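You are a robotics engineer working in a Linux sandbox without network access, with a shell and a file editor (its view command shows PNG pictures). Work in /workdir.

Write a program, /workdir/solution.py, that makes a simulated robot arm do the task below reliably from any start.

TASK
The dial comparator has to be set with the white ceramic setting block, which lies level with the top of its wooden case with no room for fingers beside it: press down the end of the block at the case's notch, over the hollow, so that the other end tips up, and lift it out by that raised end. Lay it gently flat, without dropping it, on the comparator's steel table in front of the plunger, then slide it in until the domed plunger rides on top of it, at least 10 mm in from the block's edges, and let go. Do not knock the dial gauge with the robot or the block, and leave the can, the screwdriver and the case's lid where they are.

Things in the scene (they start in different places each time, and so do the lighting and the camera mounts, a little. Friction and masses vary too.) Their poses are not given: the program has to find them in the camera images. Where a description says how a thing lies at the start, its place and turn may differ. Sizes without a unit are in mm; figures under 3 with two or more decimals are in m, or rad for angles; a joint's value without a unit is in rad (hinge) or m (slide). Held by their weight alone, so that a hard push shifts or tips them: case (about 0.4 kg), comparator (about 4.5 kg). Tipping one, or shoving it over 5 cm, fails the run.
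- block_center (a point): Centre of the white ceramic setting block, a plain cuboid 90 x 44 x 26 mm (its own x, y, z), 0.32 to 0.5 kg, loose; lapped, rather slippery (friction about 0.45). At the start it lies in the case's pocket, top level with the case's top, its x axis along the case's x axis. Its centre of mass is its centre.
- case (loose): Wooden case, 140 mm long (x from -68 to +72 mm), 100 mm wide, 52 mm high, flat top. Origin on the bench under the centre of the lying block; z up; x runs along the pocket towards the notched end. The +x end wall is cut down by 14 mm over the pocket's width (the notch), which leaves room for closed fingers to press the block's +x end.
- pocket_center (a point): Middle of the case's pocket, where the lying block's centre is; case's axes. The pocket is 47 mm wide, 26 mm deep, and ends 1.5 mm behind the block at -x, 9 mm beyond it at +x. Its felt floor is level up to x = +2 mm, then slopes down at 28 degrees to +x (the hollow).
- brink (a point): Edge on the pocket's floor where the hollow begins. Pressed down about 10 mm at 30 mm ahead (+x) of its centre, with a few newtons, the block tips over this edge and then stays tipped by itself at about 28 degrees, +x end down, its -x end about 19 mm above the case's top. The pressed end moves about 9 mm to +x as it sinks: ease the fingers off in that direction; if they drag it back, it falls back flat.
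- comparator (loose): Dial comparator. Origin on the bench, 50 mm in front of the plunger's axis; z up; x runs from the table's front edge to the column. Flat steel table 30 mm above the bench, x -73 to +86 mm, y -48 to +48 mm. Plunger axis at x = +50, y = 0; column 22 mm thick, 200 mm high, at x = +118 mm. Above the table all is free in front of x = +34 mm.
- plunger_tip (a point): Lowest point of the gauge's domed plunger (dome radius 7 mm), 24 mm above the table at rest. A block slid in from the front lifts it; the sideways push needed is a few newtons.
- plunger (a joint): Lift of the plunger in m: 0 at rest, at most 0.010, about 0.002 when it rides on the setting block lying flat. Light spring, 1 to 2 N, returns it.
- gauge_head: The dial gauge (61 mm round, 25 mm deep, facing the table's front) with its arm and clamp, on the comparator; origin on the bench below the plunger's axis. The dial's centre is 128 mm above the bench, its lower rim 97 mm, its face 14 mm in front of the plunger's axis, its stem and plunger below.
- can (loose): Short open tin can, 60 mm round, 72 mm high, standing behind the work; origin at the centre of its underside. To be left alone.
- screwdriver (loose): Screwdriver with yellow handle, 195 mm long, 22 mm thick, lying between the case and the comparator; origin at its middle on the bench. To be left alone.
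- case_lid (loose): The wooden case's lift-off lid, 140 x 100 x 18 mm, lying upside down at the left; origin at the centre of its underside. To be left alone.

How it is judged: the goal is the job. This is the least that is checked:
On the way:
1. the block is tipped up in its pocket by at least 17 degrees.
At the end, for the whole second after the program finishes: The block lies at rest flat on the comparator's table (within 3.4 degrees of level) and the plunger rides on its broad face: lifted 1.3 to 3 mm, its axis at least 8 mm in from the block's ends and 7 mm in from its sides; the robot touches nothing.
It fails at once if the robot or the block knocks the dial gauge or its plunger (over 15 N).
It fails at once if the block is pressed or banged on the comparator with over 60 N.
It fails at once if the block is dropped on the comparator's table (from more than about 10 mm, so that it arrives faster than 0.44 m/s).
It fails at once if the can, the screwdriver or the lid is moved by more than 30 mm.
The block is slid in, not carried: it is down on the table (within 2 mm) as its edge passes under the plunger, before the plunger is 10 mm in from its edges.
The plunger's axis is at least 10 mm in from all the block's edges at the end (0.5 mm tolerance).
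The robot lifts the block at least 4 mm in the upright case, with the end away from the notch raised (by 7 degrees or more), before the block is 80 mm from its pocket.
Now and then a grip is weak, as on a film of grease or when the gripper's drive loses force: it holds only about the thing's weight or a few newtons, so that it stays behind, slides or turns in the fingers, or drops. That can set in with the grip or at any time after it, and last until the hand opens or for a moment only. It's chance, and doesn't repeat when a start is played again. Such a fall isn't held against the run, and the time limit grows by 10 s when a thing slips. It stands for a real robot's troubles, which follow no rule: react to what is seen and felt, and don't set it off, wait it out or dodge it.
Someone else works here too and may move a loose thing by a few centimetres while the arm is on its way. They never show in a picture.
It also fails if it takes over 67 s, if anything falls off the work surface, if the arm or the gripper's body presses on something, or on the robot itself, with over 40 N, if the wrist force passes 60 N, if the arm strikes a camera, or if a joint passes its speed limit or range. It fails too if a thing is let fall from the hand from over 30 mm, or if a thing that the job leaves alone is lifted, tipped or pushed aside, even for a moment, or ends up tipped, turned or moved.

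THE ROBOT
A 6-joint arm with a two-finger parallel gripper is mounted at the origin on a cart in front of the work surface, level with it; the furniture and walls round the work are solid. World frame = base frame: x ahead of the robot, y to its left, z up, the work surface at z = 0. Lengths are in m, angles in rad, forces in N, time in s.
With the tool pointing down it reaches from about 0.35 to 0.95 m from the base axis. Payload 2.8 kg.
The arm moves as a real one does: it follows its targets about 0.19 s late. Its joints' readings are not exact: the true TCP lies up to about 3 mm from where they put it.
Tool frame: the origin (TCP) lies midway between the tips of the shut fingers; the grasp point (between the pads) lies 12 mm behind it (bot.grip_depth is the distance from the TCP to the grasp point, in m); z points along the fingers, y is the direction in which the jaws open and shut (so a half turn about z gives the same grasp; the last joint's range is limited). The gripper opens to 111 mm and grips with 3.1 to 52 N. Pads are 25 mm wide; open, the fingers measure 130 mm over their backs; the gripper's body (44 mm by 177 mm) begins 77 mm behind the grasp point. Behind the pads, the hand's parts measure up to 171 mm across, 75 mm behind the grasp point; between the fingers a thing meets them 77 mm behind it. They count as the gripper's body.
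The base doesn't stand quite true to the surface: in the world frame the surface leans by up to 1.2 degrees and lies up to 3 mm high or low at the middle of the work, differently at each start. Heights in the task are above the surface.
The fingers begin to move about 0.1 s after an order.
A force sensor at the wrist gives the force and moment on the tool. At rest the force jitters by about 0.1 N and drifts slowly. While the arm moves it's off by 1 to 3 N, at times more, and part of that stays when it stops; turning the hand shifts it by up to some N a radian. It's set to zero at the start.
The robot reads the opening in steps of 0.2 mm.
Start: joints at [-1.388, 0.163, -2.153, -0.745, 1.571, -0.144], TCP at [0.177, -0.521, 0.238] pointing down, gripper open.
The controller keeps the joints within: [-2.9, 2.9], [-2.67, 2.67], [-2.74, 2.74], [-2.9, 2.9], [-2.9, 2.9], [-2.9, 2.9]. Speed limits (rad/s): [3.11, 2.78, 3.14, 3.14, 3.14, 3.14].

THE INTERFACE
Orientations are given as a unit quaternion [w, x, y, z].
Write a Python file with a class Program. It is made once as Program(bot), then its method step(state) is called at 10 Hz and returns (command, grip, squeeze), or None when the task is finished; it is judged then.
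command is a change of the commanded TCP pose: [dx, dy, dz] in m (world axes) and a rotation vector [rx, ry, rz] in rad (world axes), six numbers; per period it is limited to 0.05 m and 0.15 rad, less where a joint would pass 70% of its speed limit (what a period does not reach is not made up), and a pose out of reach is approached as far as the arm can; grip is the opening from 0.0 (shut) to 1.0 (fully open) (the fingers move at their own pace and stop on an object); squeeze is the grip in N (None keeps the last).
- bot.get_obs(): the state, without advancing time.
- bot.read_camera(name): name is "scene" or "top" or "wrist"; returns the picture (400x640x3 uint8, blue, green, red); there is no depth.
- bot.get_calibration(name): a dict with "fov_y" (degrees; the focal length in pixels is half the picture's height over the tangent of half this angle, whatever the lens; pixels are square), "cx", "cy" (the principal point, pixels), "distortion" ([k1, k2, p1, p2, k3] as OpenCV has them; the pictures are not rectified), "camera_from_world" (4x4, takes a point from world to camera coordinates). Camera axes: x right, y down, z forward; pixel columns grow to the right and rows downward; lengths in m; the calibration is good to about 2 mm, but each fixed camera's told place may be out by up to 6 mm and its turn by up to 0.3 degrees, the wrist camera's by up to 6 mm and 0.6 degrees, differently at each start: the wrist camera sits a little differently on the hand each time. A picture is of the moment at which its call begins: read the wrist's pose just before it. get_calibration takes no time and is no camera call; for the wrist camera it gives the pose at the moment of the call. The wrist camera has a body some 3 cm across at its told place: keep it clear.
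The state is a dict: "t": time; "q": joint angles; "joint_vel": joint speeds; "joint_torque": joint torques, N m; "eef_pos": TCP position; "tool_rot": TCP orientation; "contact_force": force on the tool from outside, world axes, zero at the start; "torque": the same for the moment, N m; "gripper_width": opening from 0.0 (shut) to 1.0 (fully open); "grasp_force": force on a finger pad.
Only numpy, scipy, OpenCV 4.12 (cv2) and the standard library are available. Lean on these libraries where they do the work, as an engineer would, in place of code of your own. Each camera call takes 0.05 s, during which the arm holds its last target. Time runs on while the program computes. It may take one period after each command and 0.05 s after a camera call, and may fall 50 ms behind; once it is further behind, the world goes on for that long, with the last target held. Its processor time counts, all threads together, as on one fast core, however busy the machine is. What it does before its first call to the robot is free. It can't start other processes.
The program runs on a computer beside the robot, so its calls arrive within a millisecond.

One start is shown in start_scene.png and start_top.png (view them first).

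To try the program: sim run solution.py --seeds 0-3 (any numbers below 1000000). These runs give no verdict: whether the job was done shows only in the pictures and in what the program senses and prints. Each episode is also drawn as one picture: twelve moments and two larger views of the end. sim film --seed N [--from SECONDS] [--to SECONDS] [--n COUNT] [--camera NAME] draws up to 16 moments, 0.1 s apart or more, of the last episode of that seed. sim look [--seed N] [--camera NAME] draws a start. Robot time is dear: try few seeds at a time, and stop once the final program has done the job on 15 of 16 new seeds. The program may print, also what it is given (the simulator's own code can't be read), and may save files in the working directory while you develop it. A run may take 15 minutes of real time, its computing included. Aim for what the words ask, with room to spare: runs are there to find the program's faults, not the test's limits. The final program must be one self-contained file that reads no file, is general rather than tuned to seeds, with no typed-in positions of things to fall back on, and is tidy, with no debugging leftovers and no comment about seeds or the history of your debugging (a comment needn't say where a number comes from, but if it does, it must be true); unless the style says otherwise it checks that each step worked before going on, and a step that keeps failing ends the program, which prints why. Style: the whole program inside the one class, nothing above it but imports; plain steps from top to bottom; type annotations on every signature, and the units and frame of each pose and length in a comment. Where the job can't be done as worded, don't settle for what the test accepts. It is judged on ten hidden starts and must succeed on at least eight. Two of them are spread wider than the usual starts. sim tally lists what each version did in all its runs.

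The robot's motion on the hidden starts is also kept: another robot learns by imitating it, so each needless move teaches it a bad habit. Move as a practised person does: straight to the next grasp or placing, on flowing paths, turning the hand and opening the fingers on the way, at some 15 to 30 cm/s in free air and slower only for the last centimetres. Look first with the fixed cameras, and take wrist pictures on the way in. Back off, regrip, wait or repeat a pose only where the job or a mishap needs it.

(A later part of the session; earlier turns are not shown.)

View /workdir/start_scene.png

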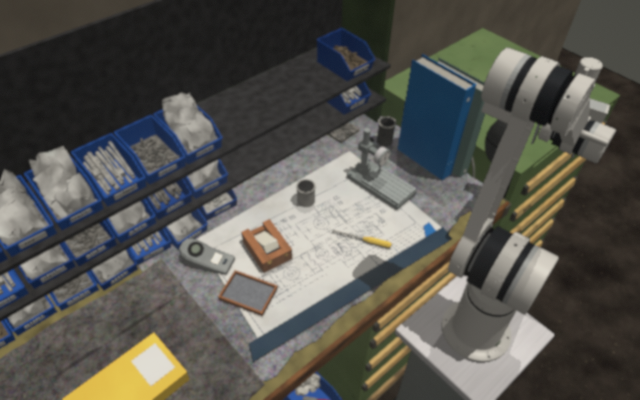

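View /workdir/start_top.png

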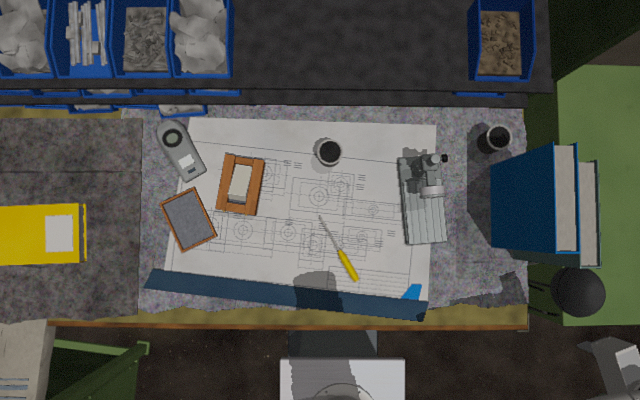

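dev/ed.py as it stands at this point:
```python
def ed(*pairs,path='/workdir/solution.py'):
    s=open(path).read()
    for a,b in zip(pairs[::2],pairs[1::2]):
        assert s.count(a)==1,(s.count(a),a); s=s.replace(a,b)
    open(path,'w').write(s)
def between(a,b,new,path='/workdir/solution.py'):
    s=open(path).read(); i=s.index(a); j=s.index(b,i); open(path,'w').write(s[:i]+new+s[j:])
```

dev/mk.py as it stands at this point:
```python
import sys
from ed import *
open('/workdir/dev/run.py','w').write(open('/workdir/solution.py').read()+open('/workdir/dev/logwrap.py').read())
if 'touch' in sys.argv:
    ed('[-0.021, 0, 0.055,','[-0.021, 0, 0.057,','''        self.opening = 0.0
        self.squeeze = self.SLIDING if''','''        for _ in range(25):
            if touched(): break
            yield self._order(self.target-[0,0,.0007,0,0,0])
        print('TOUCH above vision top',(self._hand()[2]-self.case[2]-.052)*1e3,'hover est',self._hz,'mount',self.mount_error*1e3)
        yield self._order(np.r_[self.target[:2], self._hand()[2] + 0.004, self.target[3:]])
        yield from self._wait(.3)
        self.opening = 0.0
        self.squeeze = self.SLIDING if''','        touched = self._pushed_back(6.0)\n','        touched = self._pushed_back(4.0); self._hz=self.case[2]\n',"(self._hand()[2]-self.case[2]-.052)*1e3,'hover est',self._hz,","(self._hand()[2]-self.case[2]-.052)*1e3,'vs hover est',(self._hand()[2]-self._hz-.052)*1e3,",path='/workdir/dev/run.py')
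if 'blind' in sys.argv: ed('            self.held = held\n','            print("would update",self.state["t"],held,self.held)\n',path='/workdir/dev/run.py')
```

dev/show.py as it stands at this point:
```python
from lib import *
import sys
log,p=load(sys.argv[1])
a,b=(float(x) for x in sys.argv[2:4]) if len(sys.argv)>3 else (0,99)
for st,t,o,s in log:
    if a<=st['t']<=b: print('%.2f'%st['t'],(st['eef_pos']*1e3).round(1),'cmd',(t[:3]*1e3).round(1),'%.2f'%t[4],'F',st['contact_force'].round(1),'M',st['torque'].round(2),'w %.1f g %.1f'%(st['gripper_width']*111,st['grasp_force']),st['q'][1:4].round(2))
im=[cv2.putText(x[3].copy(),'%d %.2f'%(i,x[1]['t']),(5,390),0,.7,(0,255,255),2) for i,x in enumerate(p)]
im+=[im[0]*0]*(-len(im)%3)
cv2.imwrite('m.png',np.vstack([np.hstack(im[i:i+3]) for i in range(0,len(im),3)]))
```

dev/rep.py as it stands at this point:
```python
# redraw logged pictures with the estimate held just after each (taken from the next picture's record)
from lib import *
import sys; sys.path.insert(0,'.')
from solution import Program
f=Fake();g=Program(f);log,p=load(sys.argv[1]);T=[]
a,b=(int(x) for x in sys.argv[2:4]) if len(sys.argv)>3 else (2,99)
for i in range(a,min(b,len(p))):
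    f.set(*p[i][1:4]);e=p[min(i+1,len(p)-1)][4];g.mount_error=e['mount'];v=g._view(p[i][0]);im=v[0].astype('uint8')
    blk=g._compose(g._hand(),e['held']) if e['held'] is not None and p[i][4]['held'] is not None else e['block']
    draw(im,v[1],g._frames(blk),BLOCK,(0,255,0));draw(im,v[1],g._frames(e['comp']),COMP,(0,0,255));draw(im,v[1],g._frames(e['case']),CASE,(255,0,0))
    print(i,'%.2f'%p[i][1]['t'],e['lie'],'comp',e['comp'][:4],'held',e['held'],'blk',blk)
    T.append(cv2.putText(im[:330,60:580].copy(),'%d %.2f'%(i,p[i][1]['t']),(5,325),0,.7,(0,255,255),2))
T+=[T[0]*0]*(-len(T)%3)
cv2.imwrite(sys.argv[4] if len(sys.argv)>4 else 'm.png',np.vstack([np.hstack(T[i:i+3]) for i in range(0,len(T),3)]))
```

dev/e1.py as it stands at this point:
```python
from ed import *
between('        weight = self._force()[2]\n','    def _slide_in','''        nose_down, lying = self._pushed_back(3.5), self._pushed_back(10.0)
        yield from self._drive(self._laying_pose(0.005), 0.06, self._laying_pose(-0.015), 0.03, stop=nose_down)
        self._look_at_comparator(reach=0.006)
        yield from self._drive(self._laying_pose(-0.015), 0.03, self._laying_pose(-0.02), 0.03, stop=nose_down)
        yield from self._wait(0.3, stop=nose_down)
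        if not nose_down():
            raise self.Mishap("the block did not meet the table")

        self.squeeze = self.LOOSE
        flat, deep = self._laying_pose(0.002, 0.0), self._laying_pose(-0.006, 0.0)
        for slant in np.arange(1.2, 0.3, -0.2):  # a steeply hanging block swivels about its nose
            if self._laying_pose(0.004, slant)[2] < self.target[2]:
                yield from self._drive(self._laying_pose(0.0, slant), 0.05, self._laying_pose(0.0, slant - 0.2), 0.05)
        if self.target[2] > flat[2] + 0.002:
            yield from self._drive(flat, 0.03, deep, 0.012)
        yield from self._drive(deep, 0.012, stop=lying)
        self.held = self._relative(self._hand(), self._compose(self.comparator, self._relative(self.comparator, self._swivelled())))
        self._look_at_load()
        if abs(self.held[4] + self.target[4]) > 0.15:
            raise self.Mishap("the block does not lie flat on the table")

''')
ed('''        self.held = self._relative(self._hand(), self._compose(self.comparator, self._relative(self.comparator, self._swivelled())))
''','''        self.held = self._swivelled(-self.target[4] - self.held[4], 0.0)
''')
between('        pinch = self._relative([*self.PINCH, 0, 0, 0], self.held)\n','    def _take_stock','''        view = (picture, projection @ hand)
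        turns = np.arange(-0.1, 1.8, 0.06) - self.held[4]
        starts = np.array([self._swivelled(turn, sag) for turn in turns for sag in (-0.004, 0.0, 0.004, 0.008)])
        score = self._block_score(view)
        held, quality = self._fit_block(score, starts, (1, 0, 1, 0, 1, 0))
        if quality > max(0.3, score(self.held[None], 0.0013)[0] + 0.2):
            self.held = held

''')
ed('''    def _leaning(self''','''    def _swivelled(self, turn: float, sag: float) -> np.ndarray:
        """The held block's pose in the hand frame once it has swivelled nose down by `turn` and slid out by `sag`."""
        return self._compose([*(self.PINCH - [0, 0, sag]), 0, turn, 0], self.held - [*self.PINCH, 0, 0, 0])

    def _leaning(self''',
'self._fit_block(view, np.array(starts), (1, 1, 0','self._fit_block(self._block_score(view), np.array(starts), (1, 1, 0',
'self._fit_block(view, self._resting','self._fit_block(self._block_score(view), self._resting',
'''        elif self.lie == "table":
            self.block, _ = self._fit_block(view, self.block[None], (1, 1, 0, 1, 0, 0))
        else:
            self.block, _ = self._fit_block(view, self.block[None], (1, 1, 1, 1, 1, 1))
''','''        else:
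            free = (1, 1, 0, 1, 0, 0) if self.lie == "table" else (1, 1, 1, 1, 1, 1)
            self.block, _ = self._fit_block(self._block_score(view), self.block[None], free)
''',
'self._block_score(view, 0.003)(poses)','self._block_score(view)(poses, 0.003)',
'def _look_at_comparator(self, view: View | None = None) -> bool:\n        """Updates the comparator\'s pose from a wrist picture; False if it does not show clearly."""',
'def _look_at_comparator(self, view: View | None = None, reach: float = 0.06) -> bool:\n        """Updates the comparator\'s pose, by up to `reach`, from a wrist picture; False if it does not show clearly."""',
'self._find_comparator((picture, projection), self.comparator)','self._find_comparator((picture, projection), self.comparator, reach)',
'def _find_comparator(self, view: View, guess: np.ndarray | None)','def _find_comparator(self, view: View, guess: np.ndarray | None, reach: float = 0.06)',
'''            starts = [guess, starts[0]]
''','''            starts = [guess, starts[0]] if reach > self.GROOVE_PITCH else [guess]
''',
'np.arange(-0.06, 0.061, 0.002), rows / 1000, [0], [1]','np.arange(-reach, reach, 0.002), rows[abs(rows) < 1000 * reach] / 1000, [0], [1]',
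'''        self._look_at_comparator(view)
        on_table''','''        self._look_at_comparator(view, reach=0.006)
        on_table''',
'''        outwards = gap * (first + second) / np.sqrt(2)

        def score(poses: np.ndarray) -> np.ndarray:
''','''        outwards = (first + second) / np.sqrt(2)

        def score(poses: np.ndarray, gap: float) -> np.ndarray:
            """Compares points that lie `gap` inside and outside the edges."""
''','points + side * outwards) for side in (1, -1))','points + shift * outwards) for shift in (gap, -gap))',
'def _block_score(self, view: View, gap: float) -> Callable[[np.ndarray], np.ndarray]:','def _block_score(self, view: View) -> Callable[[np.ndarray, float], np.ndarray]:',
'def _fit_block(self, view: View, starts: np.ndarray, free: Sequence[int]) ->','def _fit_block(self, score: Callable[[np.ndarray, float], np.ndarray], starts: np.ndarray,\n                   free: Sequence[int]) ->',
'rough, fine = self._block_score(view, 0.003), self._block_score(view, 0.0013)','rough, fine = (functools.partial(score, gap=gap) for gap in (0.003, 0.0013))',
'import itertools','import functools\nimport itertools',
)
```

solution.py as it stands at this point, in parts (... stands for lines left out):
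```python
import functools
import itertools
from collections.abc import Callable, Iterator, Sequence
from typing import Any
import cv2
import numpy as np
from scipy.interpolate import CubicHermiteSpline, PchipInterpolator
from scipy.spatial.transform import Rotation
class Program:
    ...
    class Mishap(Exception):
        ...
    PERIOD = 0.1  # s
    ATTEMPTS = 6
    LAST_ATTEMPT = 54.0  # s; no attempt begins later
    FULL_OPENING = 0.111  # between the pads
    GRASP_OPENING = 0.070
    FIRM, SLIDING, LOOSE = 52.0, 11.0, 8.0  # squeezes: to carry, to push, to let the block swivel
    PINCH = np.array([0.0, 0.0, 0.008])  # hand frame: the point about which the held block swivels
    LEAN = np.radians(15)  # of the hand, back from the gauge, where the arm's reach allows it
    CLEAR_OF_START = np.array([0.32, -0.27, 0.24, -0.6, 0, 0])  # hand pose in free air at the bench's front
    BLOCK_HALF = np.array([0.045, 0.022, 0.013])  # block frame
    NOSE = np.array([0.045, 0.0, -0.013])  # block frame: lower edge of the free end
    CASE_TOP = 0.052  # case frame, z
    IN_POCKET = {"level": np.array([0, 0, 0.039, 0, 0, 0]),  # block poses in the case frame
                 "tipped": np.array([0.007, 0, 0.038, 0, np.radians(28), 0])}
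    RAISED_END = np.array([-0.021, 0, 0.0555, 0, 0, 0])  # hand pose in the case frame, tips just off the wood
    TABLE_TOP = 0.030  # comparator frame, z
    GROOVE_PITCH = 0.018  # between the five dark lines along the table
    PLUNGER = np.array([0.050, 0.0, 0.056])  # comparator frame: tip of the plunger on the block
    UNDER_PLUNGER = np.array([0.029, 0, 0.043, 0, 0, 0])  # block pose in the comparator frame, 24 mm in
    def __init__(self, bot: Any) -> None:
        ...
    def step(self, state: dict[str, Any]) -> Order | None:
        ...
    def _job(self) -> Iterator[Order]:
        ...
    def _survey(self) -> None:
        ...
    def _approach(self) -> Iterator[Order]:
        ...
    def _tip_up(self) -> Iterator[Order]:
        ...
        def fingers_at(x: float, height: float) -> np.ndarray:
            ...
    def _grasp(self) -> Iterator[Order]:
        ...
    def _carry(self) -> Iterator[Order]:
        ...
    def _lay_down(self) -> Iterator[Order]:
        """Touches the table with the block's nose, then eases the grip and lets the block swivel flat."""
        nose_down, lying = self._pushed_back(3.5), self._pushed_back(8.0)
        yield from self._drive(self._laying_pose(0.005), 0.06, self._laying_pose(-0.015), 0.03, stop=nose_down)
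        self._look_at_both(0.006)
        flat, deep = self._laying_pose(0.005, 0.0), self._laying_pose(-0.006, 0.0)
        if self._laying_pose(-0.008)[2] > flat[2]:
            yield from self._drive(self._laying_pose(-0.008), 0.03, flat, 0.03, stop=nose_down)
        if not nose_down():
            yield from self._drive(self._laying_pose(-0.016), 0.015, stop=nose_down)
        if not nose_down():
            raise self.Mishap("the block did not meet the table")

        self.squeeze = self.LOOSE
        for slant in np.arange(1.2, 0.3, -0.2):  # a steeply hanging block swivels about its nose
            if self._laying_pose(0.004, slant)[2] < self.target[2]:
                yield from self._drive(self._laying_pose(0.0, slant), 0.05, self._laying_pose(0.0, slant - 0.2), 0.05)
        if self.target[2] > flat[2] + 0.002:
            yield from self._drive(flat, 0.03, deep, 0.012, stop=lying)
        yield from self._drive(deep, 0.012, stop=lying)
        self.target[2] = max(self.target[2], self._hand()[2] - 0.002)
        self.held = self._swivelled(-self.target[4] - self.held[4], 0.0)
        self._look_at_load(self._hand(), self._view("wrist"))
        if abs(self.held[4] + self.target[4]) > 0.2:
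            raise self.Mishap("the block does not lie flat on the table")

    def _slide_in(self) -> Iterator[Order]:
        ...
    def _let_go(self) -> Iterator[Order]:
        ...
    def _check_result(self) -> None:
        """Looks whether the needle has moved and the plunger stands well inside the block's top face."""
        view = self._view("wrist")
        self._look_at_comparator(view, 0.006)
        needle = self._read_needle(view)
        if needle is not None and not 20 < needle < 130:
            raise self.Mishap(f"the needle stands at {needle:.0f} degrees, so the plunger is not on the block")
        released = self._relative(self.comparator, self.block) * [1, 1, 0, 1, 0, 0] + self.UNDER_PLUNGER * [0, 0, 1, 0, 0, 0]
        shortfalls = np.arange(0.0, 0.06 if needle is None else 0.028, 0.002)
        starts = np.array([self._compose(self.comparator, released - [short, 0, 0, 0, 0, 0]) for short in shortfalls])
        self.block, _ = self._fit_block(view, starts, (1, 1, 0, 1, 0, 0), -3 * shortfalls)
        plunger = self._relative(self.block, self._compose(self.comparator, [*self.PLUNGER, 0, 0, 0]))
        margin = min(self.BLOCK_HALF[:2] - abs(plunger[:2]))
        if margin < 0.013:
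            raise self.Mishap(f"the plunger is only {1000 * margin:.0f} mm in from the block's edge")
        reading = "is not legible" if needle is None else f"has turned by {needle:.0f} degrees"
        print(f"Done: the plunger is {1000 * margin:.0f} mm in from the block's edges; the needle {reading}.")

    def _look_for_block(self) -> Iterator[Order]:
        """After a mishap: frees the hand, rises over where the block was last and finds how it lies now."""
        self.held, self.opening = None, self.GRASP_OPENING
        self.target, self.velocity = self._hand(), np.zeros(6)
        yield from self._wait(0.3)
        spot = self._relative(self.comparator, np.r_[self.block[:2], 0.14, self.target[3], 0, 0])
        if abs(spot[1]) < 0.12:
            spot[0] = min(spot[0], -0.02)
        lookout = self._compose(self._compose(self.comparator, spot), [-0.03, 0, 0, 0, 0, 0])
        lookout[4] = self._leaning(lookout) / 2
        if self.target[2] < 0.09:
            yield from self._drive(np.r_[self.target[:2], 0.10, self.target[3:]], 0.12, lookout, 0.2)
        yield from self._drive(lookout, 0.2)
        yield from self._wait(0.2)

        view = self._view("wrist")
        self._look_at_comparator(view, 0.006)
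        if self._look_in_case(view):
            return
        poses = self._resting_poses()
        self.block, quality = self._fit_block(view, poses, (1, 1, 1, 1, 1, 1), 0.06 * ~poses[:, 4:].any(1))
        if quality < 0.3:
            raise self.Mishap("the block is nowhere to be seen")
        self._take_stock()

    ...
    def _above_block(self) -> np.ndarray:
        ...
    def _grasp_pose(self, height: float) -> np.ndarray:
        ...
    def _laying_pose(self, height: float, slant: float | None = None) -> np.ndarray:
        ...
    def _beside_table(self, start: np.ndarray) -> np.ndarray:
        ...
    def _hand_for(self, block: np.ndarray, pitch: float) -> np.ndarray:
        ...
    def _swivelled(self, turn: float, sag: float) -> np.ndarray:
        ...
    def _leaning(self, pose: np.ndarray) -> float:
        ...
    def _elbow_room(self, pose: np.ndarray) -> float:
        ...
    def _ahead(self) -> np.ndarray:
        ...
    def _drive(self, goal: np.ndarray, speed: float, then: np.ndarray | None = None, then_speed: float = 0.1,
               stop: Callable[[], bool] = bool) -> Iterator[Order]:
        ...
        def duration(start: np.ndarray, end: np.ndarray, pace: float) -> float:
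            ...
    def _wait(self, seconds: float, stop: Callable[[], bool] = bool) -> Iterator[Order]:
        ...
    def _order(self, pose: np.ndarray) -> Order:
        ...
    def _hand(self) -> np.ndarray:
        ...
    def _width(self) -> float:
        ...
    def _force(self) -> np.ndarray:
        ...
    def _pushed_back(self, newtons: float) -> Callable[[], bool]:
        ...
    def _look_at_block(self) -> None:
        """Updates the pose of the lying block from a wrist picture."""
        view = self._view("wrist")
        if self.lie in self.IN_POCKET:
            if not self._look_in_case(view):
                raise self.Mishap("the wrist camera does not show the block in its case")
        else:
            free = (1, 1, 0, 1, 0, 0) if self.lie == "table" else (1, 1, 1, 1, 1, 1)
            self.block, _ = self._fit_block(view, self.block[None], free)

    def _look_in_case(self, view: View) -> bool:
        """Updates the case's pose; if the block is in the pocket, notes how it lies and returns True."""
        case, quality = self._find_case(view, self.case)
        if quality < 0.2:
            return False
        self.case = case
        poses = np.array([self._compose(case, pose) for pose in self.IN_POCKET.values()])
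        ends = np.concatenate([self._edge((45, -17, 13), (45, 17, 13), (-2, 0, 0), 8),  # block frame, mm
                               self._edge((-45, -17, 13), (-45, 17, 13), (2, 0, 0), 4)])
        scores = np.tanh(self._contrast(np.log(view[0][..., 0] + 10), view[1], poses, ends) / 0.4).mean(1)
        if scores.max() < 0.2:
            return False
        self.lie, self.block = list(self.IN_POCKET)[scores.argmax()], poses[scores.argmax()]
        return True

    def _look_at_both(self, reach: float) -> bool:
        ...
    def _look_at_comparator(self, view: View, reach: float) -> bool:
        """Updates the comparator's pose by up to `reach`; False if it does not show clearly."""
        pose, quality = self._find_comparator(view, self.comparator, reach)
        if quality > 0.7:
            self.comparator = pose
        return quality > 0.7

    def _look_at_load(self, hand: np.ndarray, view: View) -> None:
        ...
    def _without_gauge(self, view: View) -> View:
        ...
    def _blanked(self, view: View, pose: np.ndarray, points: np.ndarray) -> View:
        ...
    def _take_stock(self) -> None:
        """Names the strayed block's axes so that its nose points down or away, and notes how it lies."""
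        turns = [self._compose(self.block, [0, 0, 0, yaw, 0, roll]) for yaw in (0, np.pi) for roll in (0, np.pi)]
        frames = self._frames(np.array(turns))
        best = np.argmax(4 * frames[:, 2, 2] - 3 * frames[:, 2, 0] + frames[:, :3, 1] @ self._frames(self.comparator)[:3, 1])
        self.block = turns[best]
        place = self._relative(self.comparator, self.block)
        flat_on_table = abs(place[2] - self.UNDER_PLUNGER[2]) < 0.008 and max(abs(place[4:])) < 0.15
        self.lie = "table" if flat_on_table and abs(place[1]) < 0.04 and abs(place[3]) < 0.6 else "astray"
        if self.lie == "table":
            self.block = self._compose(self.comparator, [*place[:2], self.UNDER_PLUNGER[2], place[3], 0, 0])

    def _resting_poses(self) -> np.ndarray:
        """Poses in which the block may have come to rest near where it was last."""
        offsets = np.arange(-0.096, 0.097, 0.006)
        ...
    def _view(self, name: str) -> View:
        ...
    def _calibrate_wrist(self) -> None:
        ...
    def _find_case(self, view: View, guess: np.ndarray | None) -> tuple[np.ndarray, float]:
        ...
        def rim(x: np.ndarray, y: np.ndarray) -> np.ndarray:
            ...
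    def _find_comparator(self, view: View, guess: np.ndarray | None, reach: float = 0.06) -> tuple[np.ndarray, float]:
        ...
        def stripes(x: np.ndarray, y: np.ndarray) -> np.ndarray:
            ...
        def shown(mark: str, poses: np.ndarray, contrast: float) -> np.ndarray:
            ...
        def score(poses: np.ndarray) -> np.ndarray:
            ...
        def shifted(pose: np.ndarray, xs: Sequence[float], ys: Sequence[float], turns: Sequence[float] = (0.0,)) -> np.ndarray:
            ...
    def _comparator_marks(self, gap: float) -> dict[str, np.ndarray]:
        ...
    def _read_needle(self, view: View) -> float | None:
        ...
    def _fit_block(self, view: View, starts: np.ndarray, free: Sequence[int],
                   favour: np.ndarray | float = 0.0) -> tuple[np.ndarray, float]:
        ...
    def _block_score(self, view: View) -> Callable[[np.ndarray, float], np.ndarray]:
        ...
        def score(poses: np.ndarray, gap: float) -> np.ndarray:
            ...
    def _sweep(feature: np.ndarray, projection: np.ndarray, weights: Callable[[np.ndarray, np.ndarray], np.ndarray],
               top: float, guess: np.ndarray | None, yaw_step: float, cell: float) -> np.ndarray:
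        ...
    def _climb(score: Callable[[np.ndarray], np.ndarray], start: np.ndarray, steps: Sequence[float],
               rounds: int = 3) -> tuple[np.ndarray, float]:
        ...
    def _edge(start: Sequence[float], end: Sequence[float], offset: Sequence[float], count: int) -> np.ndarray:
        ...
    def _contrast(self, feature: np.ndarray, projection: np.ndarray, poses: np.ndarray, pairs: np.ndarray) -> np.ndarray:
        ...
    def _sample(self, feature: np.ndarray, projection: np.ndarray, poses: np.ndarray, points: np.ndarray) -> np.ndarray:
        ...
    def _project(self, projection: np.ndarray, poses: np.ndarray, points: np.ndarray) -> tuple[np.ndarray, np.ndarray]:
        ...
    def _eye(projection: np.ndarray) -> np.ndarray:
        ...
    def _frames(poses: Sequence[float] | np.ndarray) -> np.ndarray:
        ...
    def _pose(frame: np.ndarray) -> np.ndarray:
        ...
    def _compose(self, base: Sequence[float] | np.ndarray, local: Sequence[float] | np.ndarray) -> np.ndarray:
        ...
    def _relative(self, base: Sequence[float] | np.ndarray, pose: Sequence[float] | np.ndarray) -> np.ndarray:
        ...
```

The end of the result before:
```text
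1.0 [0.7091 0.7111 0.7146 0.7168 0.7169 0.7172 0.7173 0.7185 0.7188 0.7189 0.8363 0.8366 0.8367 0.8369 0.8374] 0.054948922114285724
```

```bash
cd /workdir; cat > dev/e5.py <<'E'
from ed import *
ed('''        if quality > 0.7:
            self.comparator = pose
        return quality > 0.7
''','''        clear = quality > (0.55 if np.linalg.norm((pose - self.comparator)[:2]) < 0.015 else 0.75)
        if clear:
            self.comparator = pose
        return clear
''','''        self.held = self._swivelled(-self.target[4] - self.held[4], 0.0)
        self._look_at_load(self._hand(), self._view("wrist"))
        if abs(self.held[4] + self.target[4]) > 0.2:
            raise self.Mishap("the block does not lie flat on the table")
''','''        self.held = self._swivelled(-self.target[4] - self.held[4], 0.0)
        self._look_at_load(self._hand(), self._view("wrist"))
        if abs(self.held[4] + self.target[4]) > 0.2:
            raise self.Mishap("the block does not lie flat on the table")
        self.lie = "table"
''','''        if self._look_in_case(view):
            return
''','''        if self.lie == "table":
            self._look_on_table(view, 0.06)
            return
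        if self._look_in_case(view):
            return
''')
between('        released = self._relative','        plunger = self._relative','''        self._look_on_table(view, 0.06 if needle is None else 0.028)
''')
ed('''    def _look_in_case(''','''    def _look_on_table(self, view: View, shortfall: float) -> None:
        """Updates the pose of the block on the table, which may have stayed up to `shortfall` behind the fingers."""
        last = self._relative(self.comparator, self.block) * [1, 1, 0, 1, 0, 0] + self.UNDER_PLUNGER * [0, 0, 1, 0, 0, 0]
        shifts = np.arange(-0.004, shortfall, 0.002)
        starts = np.array([self._compose(self.comparator, last - [shift, 0, 0, 0, 0, 0]) for shift in shifts])
        self.block, _ = self._fit_block(view, starts, (1, 1, 0, 1, 0, 0), -2 * abs(shifts))

    def _look_in_case(''','''        else:
            free = (1, 1, 0, 1, 0, 0) if self.lie == "table" else (1, 1, 1, 1, 1, 1)
            self.block, _ = self._fit_block(view, self.block[None], free)
''','''        elif self.lie == "table":
            self._look_on_table(view, 0.005)
        else:
            self.block, _ = self._fit_block(view, self.block[None], (1, 1, 1, 1, 1, 1))
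''')
E
python3 dev/e5.py; python3 dev/mk.py; sim run dev/run.py --seeds 11-12;  for s in 20 37 44; do sim run dev/run.py --seeds $s-$s; done
```

```text
seed 11: ran (18.29 s, 0.94 s of it while the program computed)
  peaks (forces smoothed over 0.04 s; joint_speed as a share of its limit): {'wrist_N': 13.44, 'joint_speed': 0.59}
  printed:
    log 8
    At 8.9 s: the block does not lie flat on the table.
    Done: the plunger is 18 mm in from the block's edges; the needle is not legible.
seed 12: ran (12.02 s, 0.07 s of it while the program computed)
  peaks (forces smoothed over 0.04 s; joint_speed as a share of its limit): {'wrist_N': 10.26, 'joint_speed': 0.34}
  printed:
    log 9
    Done: the plunger is 21 mm in from the block's edges; the needle has turned by 63 degrees.
seed 11 drawn, picture: /workdir/pics/film_12_11.png
seed 12 drawn, picture: /workdir/pics/film_12_12.png
2 run
seed 20: ran (15.75 s)
  peaks (forces smoothed over 0.04 s; joint_speed as a share of its limit): {'wrist_N': 14.62, 'joint_speed': 0.25}; upsets: ['comparator was moved 26 mm at 9.2 s']
  printed:
    log 10
    At 4.5 s: the block has slipped out of the fingers.
    Done: the plunger is 20 mm in from the block's edges; the needle has turned by 66 degrees.
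seed 20 drawn, picture: /workdir/pics/film_13_20.png
1 run
seed 37: stopped at 5.99 s: the arm or the gripper's body pressed on something with over 40 N (gripper body/arm wrist3 on book_1_c1) (5.99 s)
  peaks (forces smoothed over 0.04 s; joint_speed as a share of its limit): {'wrist_N': 42.48, 'joint_speed': 0.3}
  printed:
    log 11
    At 6.0 s: the fingers met something on the way down.
seed 37 drawn, picture: /workdir/pics/film_14_37.png
1 run
seed 44: ran (14.2 s)
  peaks (forces smoothed over 0.04 s; joint_speed as a share of its limit): {'wrist_N': 17.68, 'joint_speed': 0.3}
  printed:
    log 12
    Done: the plunger is 17 mm in from the block's edges; the needle is not legible.
seed 44 drawn, picture: /workdir/pics/film_15_44.png
1 run
```

```bash
cd /workdir; python3 dev/show.py 10 3.0 4.7; python3 dev/show.py 8 7.4 9.1;  python3 dev/rep.py 8 5 17 m.png; python3 dev/rep.py 10 2 8 m2.png; python3 dev/show.py 11 5.5 6.1; python3 dev/rep.py 11 2 8 m3.png; python3 dev/rep.py 8 5 17 m.png >/dev/null
```

View /workdir/m.png

View /workdir/m2.png

View /workdir/pics/film_14_37.png

```text
3.00 [ 470.1 -286.   103. ] cmd [ 468.9 -283.2   76. ] -0.00 F [-0.  -0.2  0.9] M [ 0.03  0.01 -0.  ] w 70.1 g 0.0 [ 0.51 -2.28 -1.22]
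3.10 [ 470.2 -285.6   94.6] cmd [ 469.  -283.2   69.5] -0.00 F [ 0.6 -0.3  1. ] M [-0.    0.02  0.  ] w 70.1 g 0.0 [ 0.53 -2.28 -1.25]
3.20 [ 469.6 -284.8   84.9] cmd [ 469.2 -283.2   64.4] -0.00 F [-0.4 -0.  -0.2] M [-0.01  0.02 -0.  ] w 70.1 g 0.0 [ 0.56 -2.29 -1.28]
3.30 [ 469.1 -284.2   76.1] cmd [ 469.3 -283.2   61. ] -0.00 F [ 0.5 -0.5  0.5] M [-0.01  0.02 -0.01] w 70.1 g 0.0 [ 0.58 -2.29 -1.3 ]
3.40 [ 469.  -283.9   69.3] cmd [ 469.3 -283.2   59.8] 0.00 F [-0.4 -0.7  0.4] M [-0.01  0.   -0.  ] w 70.1 g 0.0 [ 0.6  -2.29 -1.32]
3.50 [ 469.  -283.7   64.5] cmd [ 469.3 -283.2   59.8] 0.00 F [-0.6 -0.9  0. ] M [-0.01  0.01 -0.  ] w 70.1 g 0.0 [ 0.62 -2.29 -1.33]
3.60 [ 469.1 -283.5   61.8] cmd [ 469.3 -283.2   59.8] 0.00 F [ 0.3 -0.3  0.2] M [ 0.   -0.01 -0.01] w 70.1 g 0.0 [ 0.62 -2.29 -1.34]
3.70 [ 469.3 -283.5   60.9] cmd [ 469.3 -283.2   59.8] 0.00 F [-0.  -0.3  0.5] M [-0.01  0.01 -0.  ] w 70.1 g 0.0 [ 0.63 -2.29 -1.35]
3.85 [ 469.5 -283.7   61.1] cmd [ 469.3 -283.2   59.8] 0.00 F [-0.4 -0.4  0.7] M [-0.   -0.01  0.  ] w 70.1 g 0.0 [ 0.63 -2.29 -1.35]
3.95 [ 469.6 -283.8   61.1] cmd [ 469.3 -283.2   59.8] 0.00 F [-0.4 -0.6  0.7] M [-0.03  0.02  0.  ] w 62.3 g 0.0 [ 0.63 -2.29 -1.35]
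4.05 [ 469.5 -283.7   61.1] cmd [ 469.3 -283.2   59.8] 0.00 F [-0.2 -0.4  0.5] M [-0.02  0.02 -0.01] w 50.6 g 0.0 [ 0.63 -2.29 -1.35]
4.15 [ 469.4 -283.6   60.7] cmd [ 469.2 -283.2   64.3] 0.00 F [-2.5 -0.5  6.1] M [-0.06  0.42  0.01] w 43.3 g 52.0 [ 0.63 -2.29 -1.35]
4.25 [ 469.5 -283.7   60.7] cmd [ 469.  -283.2   75.4] 0.00 F [-3.1  0.7  6.4] M [0.18 0.53 0.04] w 43.3 g 52.0 [ 0.63 -2.29 -1.35]
4.35 [ 469.5 -283.7   60.9] cmd [ 468.6 -283.2   90. ] 0.00 F [ 1.  -0.2 -1.6] M [-0.12 -0.17 -0.01] w 43.6 g 38.2 [ 0.63 -2.29 -1.35]
4.45 [ 467.9 -282.3   63.9] cmd [ 468.2 -283.2  104.8] 0.00 F [ 0.9 -0.5 -4. ] M [-0.07 -0.08 -0.04] w 43.3 g 35.9 [ 0.61 -2.29 -1.32]
4.55 [ 468.1 -282.5   76.3] cmd [ 468.1 -282.5   76.3] 0.00 F [0.7 3.4 1.3] M [ 0.01 -0.    0.02] w 32.9 g 0.0 [ 0.58 -2.29 -1.29]
4.65 [ 468.8 -283.1   91.4] cmd [ 468.1 -282.5   76.3] 0.00 F [-0.5  1.5  0.6] M [ 0.01  0.02 -0.01] w 8.8 g 0.0 [ 0.53 -2.29 -1.25]
7.40 [ 410.1 -148.1  119.7] cmd [ 386.  -200.   109.1] -0.22 F [-0.4  1.3 -5.2] M [0.13 0.37 0.02] w 43.6 g 52.0 [ 0.52 -2.73 -1.85]
7.50 [ 405.7 -167.   119. ] cmd [ 382.7 -222.1  104.1] -0.24 F [-1.1  1.4 -4.2] M [ 0.08  0.37 -0.  ] w 43.6 g 52.0 [ 0.54 -2.73 -1.88]
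7.60 [ 398.9 -187.9  116. ] cmd [ 380.2 -240.8   98.7] -0.25 F [-0.4 -0.2 -4.3] M [ 0.06  0.41 -0.01] w 43.6 g 52.0 [ 0.57 -2.73 -1.92]
7.70 [ 390.4 -208.   111.1] cmd [ 378.6 -253.8   93.3] -0.26 F [-0.3  0.1 -1.9] M [-0.    0.44 -0.03] w 43.6 g 52.0 [ 0.61 -2.73 -1.96]
7.80 [ 381.4 -224.5  104. ] cmd [ 378.  -259.    88.4] -0.26 F [-0.2  0.5 -2.9] M [0.07 0.6  0.01] w 43.6 g 52.0 [ 0.64 -2.73 -1.98]
7.90 [ 377.4 -240.2   98.5] cmd [ 379.6 -258.9   83.2] -0.26 F [-2.  -2.  -4.1] M [-0.05  0.53 -0.02] w 43.6 g 52.0 [ 0.67 -2.71 -2.  ]
8.05 [ 376.  -254.3   92. ] cmd [ 383.2 -258.1   77.1] -0.26 F [-1.1 -1.6 -4.5] M [-0.01  0.55 -0.02] w 43.6 g 52.0 [ 0.71 -2.7  -2.02]
8.15 [ 377.8 -257.7   88.5] cmd [ 387.  -257.1   71.2] -0.26 F [ 1.1  0.3 -4.3] M [ 0.05  0.53 -0.03] w 43.6 g 52.0 [ 0.73 -2.69 -2.04]
8.25 [ 379.8 -259.8   83.3] cmd [ 389.2 -256.7   66.4] -0.26 F [-0.3 -0.1 -3.9] M [0.06 0.5  0.02] w 43.6 g 52.0 [ 0.75 -2.68 -2.06]
8.35 [ 382.5 -260.3   76.6] cmd [ 389.9 -256.7   62.9] -0.26 F [-0.4 -1.  -4.7] M [ 0.02  0.55 -0.02] w 43.6 g 52.0 [ 0.78 -2.67 -2.08]
8.50 [ 386.9 -257.6   68. ] cmd [ 390.7 -256.6   59.8] -0.26 F [ 0.5 -0.  -5.3] M [0.09 0.52 0.01] w 43.6 g 52.0 [ 0.82 -2.65 -2.1 ]
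8.60 [ 388.9 -257.    65.5] cmd [ 391.5 -256.4   57. ] -0.26 F [-0.1 -0.4 -4.2] M [0.08 0.49 0.01] w 43.6 g 52.0 [ 0.83 -2.65 -2.11]
8.70 [ 390.2 -257.2   63.2] cmd [ 392.  -256.3   54.5] -0.26 F [ 0.2 -0.  -3.7] M [0.04 0.5  0.  ] w 43.6 g 52.0 [ 0.85 -2.64 -2.12]
8.80 [ 391.  -257.1   60.3] cmd [ 392.2 -256.2   51.9] -0.26 F [-0.7 -0.4 -2.8] M [ 0.05  0.6  -0.  ] w 43.6 g 52.0 [ 0.86 -2.64 -2.13]
8.90 [ 392.  -257.3   58.1] cmd [ 392.4 -257.3   56.9] -0.27 F [-2.   0.2  4.4] M [ 0.03 -0.02  0.04] w 43.6 g 52.0 [ 0.87 -2.64 -2.14]
9.05 [ 392.  -256.6   53.6] cmd [ 392.4 -257.3   56.9] -0.27 F [-0.9 -0.6 -1.1] M [-0.11  0.29 -0.06] w 44.0 g 8.0 [ 0.89 -2.63 -2.15]
5 5.60 tipped comp [ 0.4414 -0.2605  0.     -0.0999] held [ 0.0269  0.     -0.0168 -0.      0.4915 -0.    ] blk [ 0.5908  0.095   0.0785 -0.3342  0.4916 -0.001 ]
6 7.15 tipped comp [ 0.4426 -0.266  -0.0037 -0.1074] held [ 0.0269  0.     -0.0168 -0.      0.4915 -0.    ] blk [ 0.4478 -0.1117  0.107  -0.1972  0.3352 -0.0047]
7 7.90 tipped comp [ 0.4413 -0.2628 -0.0007 -0.1172] held [ 0.0269  0.     -0.0168 -0.      0.4915 -0.    ] blk [ 0.4073 -0.2438  0.0887 -0.1192  0.2491  0.0003]
8 8.35 tipped comp [ 0.4419 -0.2615 -0.0022 -0.1067] held [ 0.0318  0.     -0.01    0.      0.2618  0.    ] blk [ 0.4156 -0.2642  0.0752 -0.1181 -0.001  -0.0002]
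9 8.90 tipped comp [ 0.4419 -0.2615 -0.0022 -0.1067] held None blk [ 0.4212 -0.2605  0.0511 -0.1131  0.2272 -0.    ]
10 10.05 astray comp [ 0.4434 -0.2624 -0.003  -0.1152] held None blk [ 0.4222 -0.262   0.0473 -0.1147  0.18   -0.075 ]
11 11.32 astray comp [ 0.4434 -0.2624 -0.003  -0.1152] held None blk [ 0.4227 -0.261   0.0448 -0.0947  0.23   -0.015 ]
12 12.28 astray comp [ 0.4434 -0.2624 -0.003  -0.1152] held [ 0.0264  0.     -0.0004 -0.      0.0281 -0.    ] blk [ 0.4234 -0.2618  0.0525 -0.0951  0.0143  0.0036]
13 13.12 astray comp [ 0.4434 -0.2624 -0.003  -0.1152] held [ 0.0264  0.     -0.0004 -0.      0.0281 -0.    ] blk [ 0.4247 -0.2629  0.067  -0.0952  0.0099  0.0002]
14 13.38 astray comp [ 0.4434 -0.2623 -0.0045 -0.0937] held [ 0.0264  0.     -0.0004 -0.      0.0281 -0.    ] blk [ 0.4239 -0.2637  0.0914 -0.0956  0.0095 -0.006 ]
15 13.69 astray comp [ 0.4429 -0.2616 -0.0067 -0.1137] held [ 0.0264  0.     -0.0004 -0.      0.0281 -0.    ] blk [ 0.4162 -0.2618  0.0911 -0.1028  0.0476 -0.006 ]
16 14.24 astray comp [ 0.4434 -0.2613 -0.0045 -0.1087] held [ 0.0271  0.      0.0023  0.     -0.0719  0.    ] blk [ 0.4194 -0.2602  0.0506 -0.1072 -0.0176  0.0005]
2 2.10 tipped comp [0.5218 0.1101 0.     0.4337] held None blk [ 0.4966 -0.2828  0.0425  0.0138  0.4887 -0.    ]
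3 2.75 tipped comp [0.5218 0.1101 0.     0.4337] held None blk [ 0.4973 -0.2828  0.0423  0.0138  0.4887  0.    ]
4 3.70 tipped comp [0.5218 0.1101 0.     0.4337] held None blk [ 0.496  -0.2819  0.0454  0.0166  0.4952  0.0059]
5 5.45 tipped comp [0.5218 0.1101 0.     0.4337] held None blk [ 0.4968 -0.2822  0.0421  0.0061  0.4887 -0.    ]
6 5.70 tipped comp [0.5218 0.1101 0.     0.4337] held None blk [ 0.4967 -0.2823  0.042   0.004   0.4887 -0.    ]
7 6.15 tipped comp [0.5218 0.1101 0.     0.4337] held None blk [ 0.4971 -0.2824  0.0422  0.0061  0.4887 -0.    ]
5.50 [ 602.4 -287.2   88.2] cmd [ 575.2 -292.    98.2] 0.00 F [  6.5  31.3 -13.5] M [ 2.14 -0.16  0.39] w 56.6 g 0.0 [ 0.7  -1.98 -1.17]
5.60 [ 592.  -288.3   92.3] cmd [ 575.2 -292.    96.4] -0.00 F [  6.5  29.2 -11.4] M [ 2.09 -0.22  0.43] w 67.4 g 0.0 [ 0.67 -1.98 -1.12]
5.75 [ 583.3 -289.3   95.8] cmd [ 575.2 -292.    91.8] -0.00 F [  7.1  29.2 -11.9] M [ 1.93 -0.27  0.44] w 69.9 g 0.0 [ 0.65 -1.98 -1.07]
5.85 [ 581.7 -289.8   96. ] cmd [ 575.2 -291.9   85.3] -0.00 F [ 9.1 34.4 -6.7] M [ 1.66 -0.34  0.64] w 70.1 g 0.0 [ 0.64 -1.98 -1.06]
5.95 [ 581.5 -290.    95.9] cmd [ 581.5 -290.    95.9] -0.02 F [11.  36.3 -5.3] M [ 1.65 -0.41  0.76] w 70.1 g 0.0 [ 0.64 -1.98 -1.06]
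2 2.20 level comp [ 0.5777  0.1029  0.     -0.03  ] held None blk [ 0.596  -0.2904  0.0438  0.1364  0.      0.    ]
3 3.15 level comp [ 0.5777  0.1029  0.     -0.03  ] held None blk [ 0.596  -0.2892  0.0417  0.135   0.      0.    ]
4 5.60 level comp [ 0.5777  0.1029  0.     -0.03  ] held None blk [ 0.596  -0.2892  0.0417  0.135   0.      0.    ]
```

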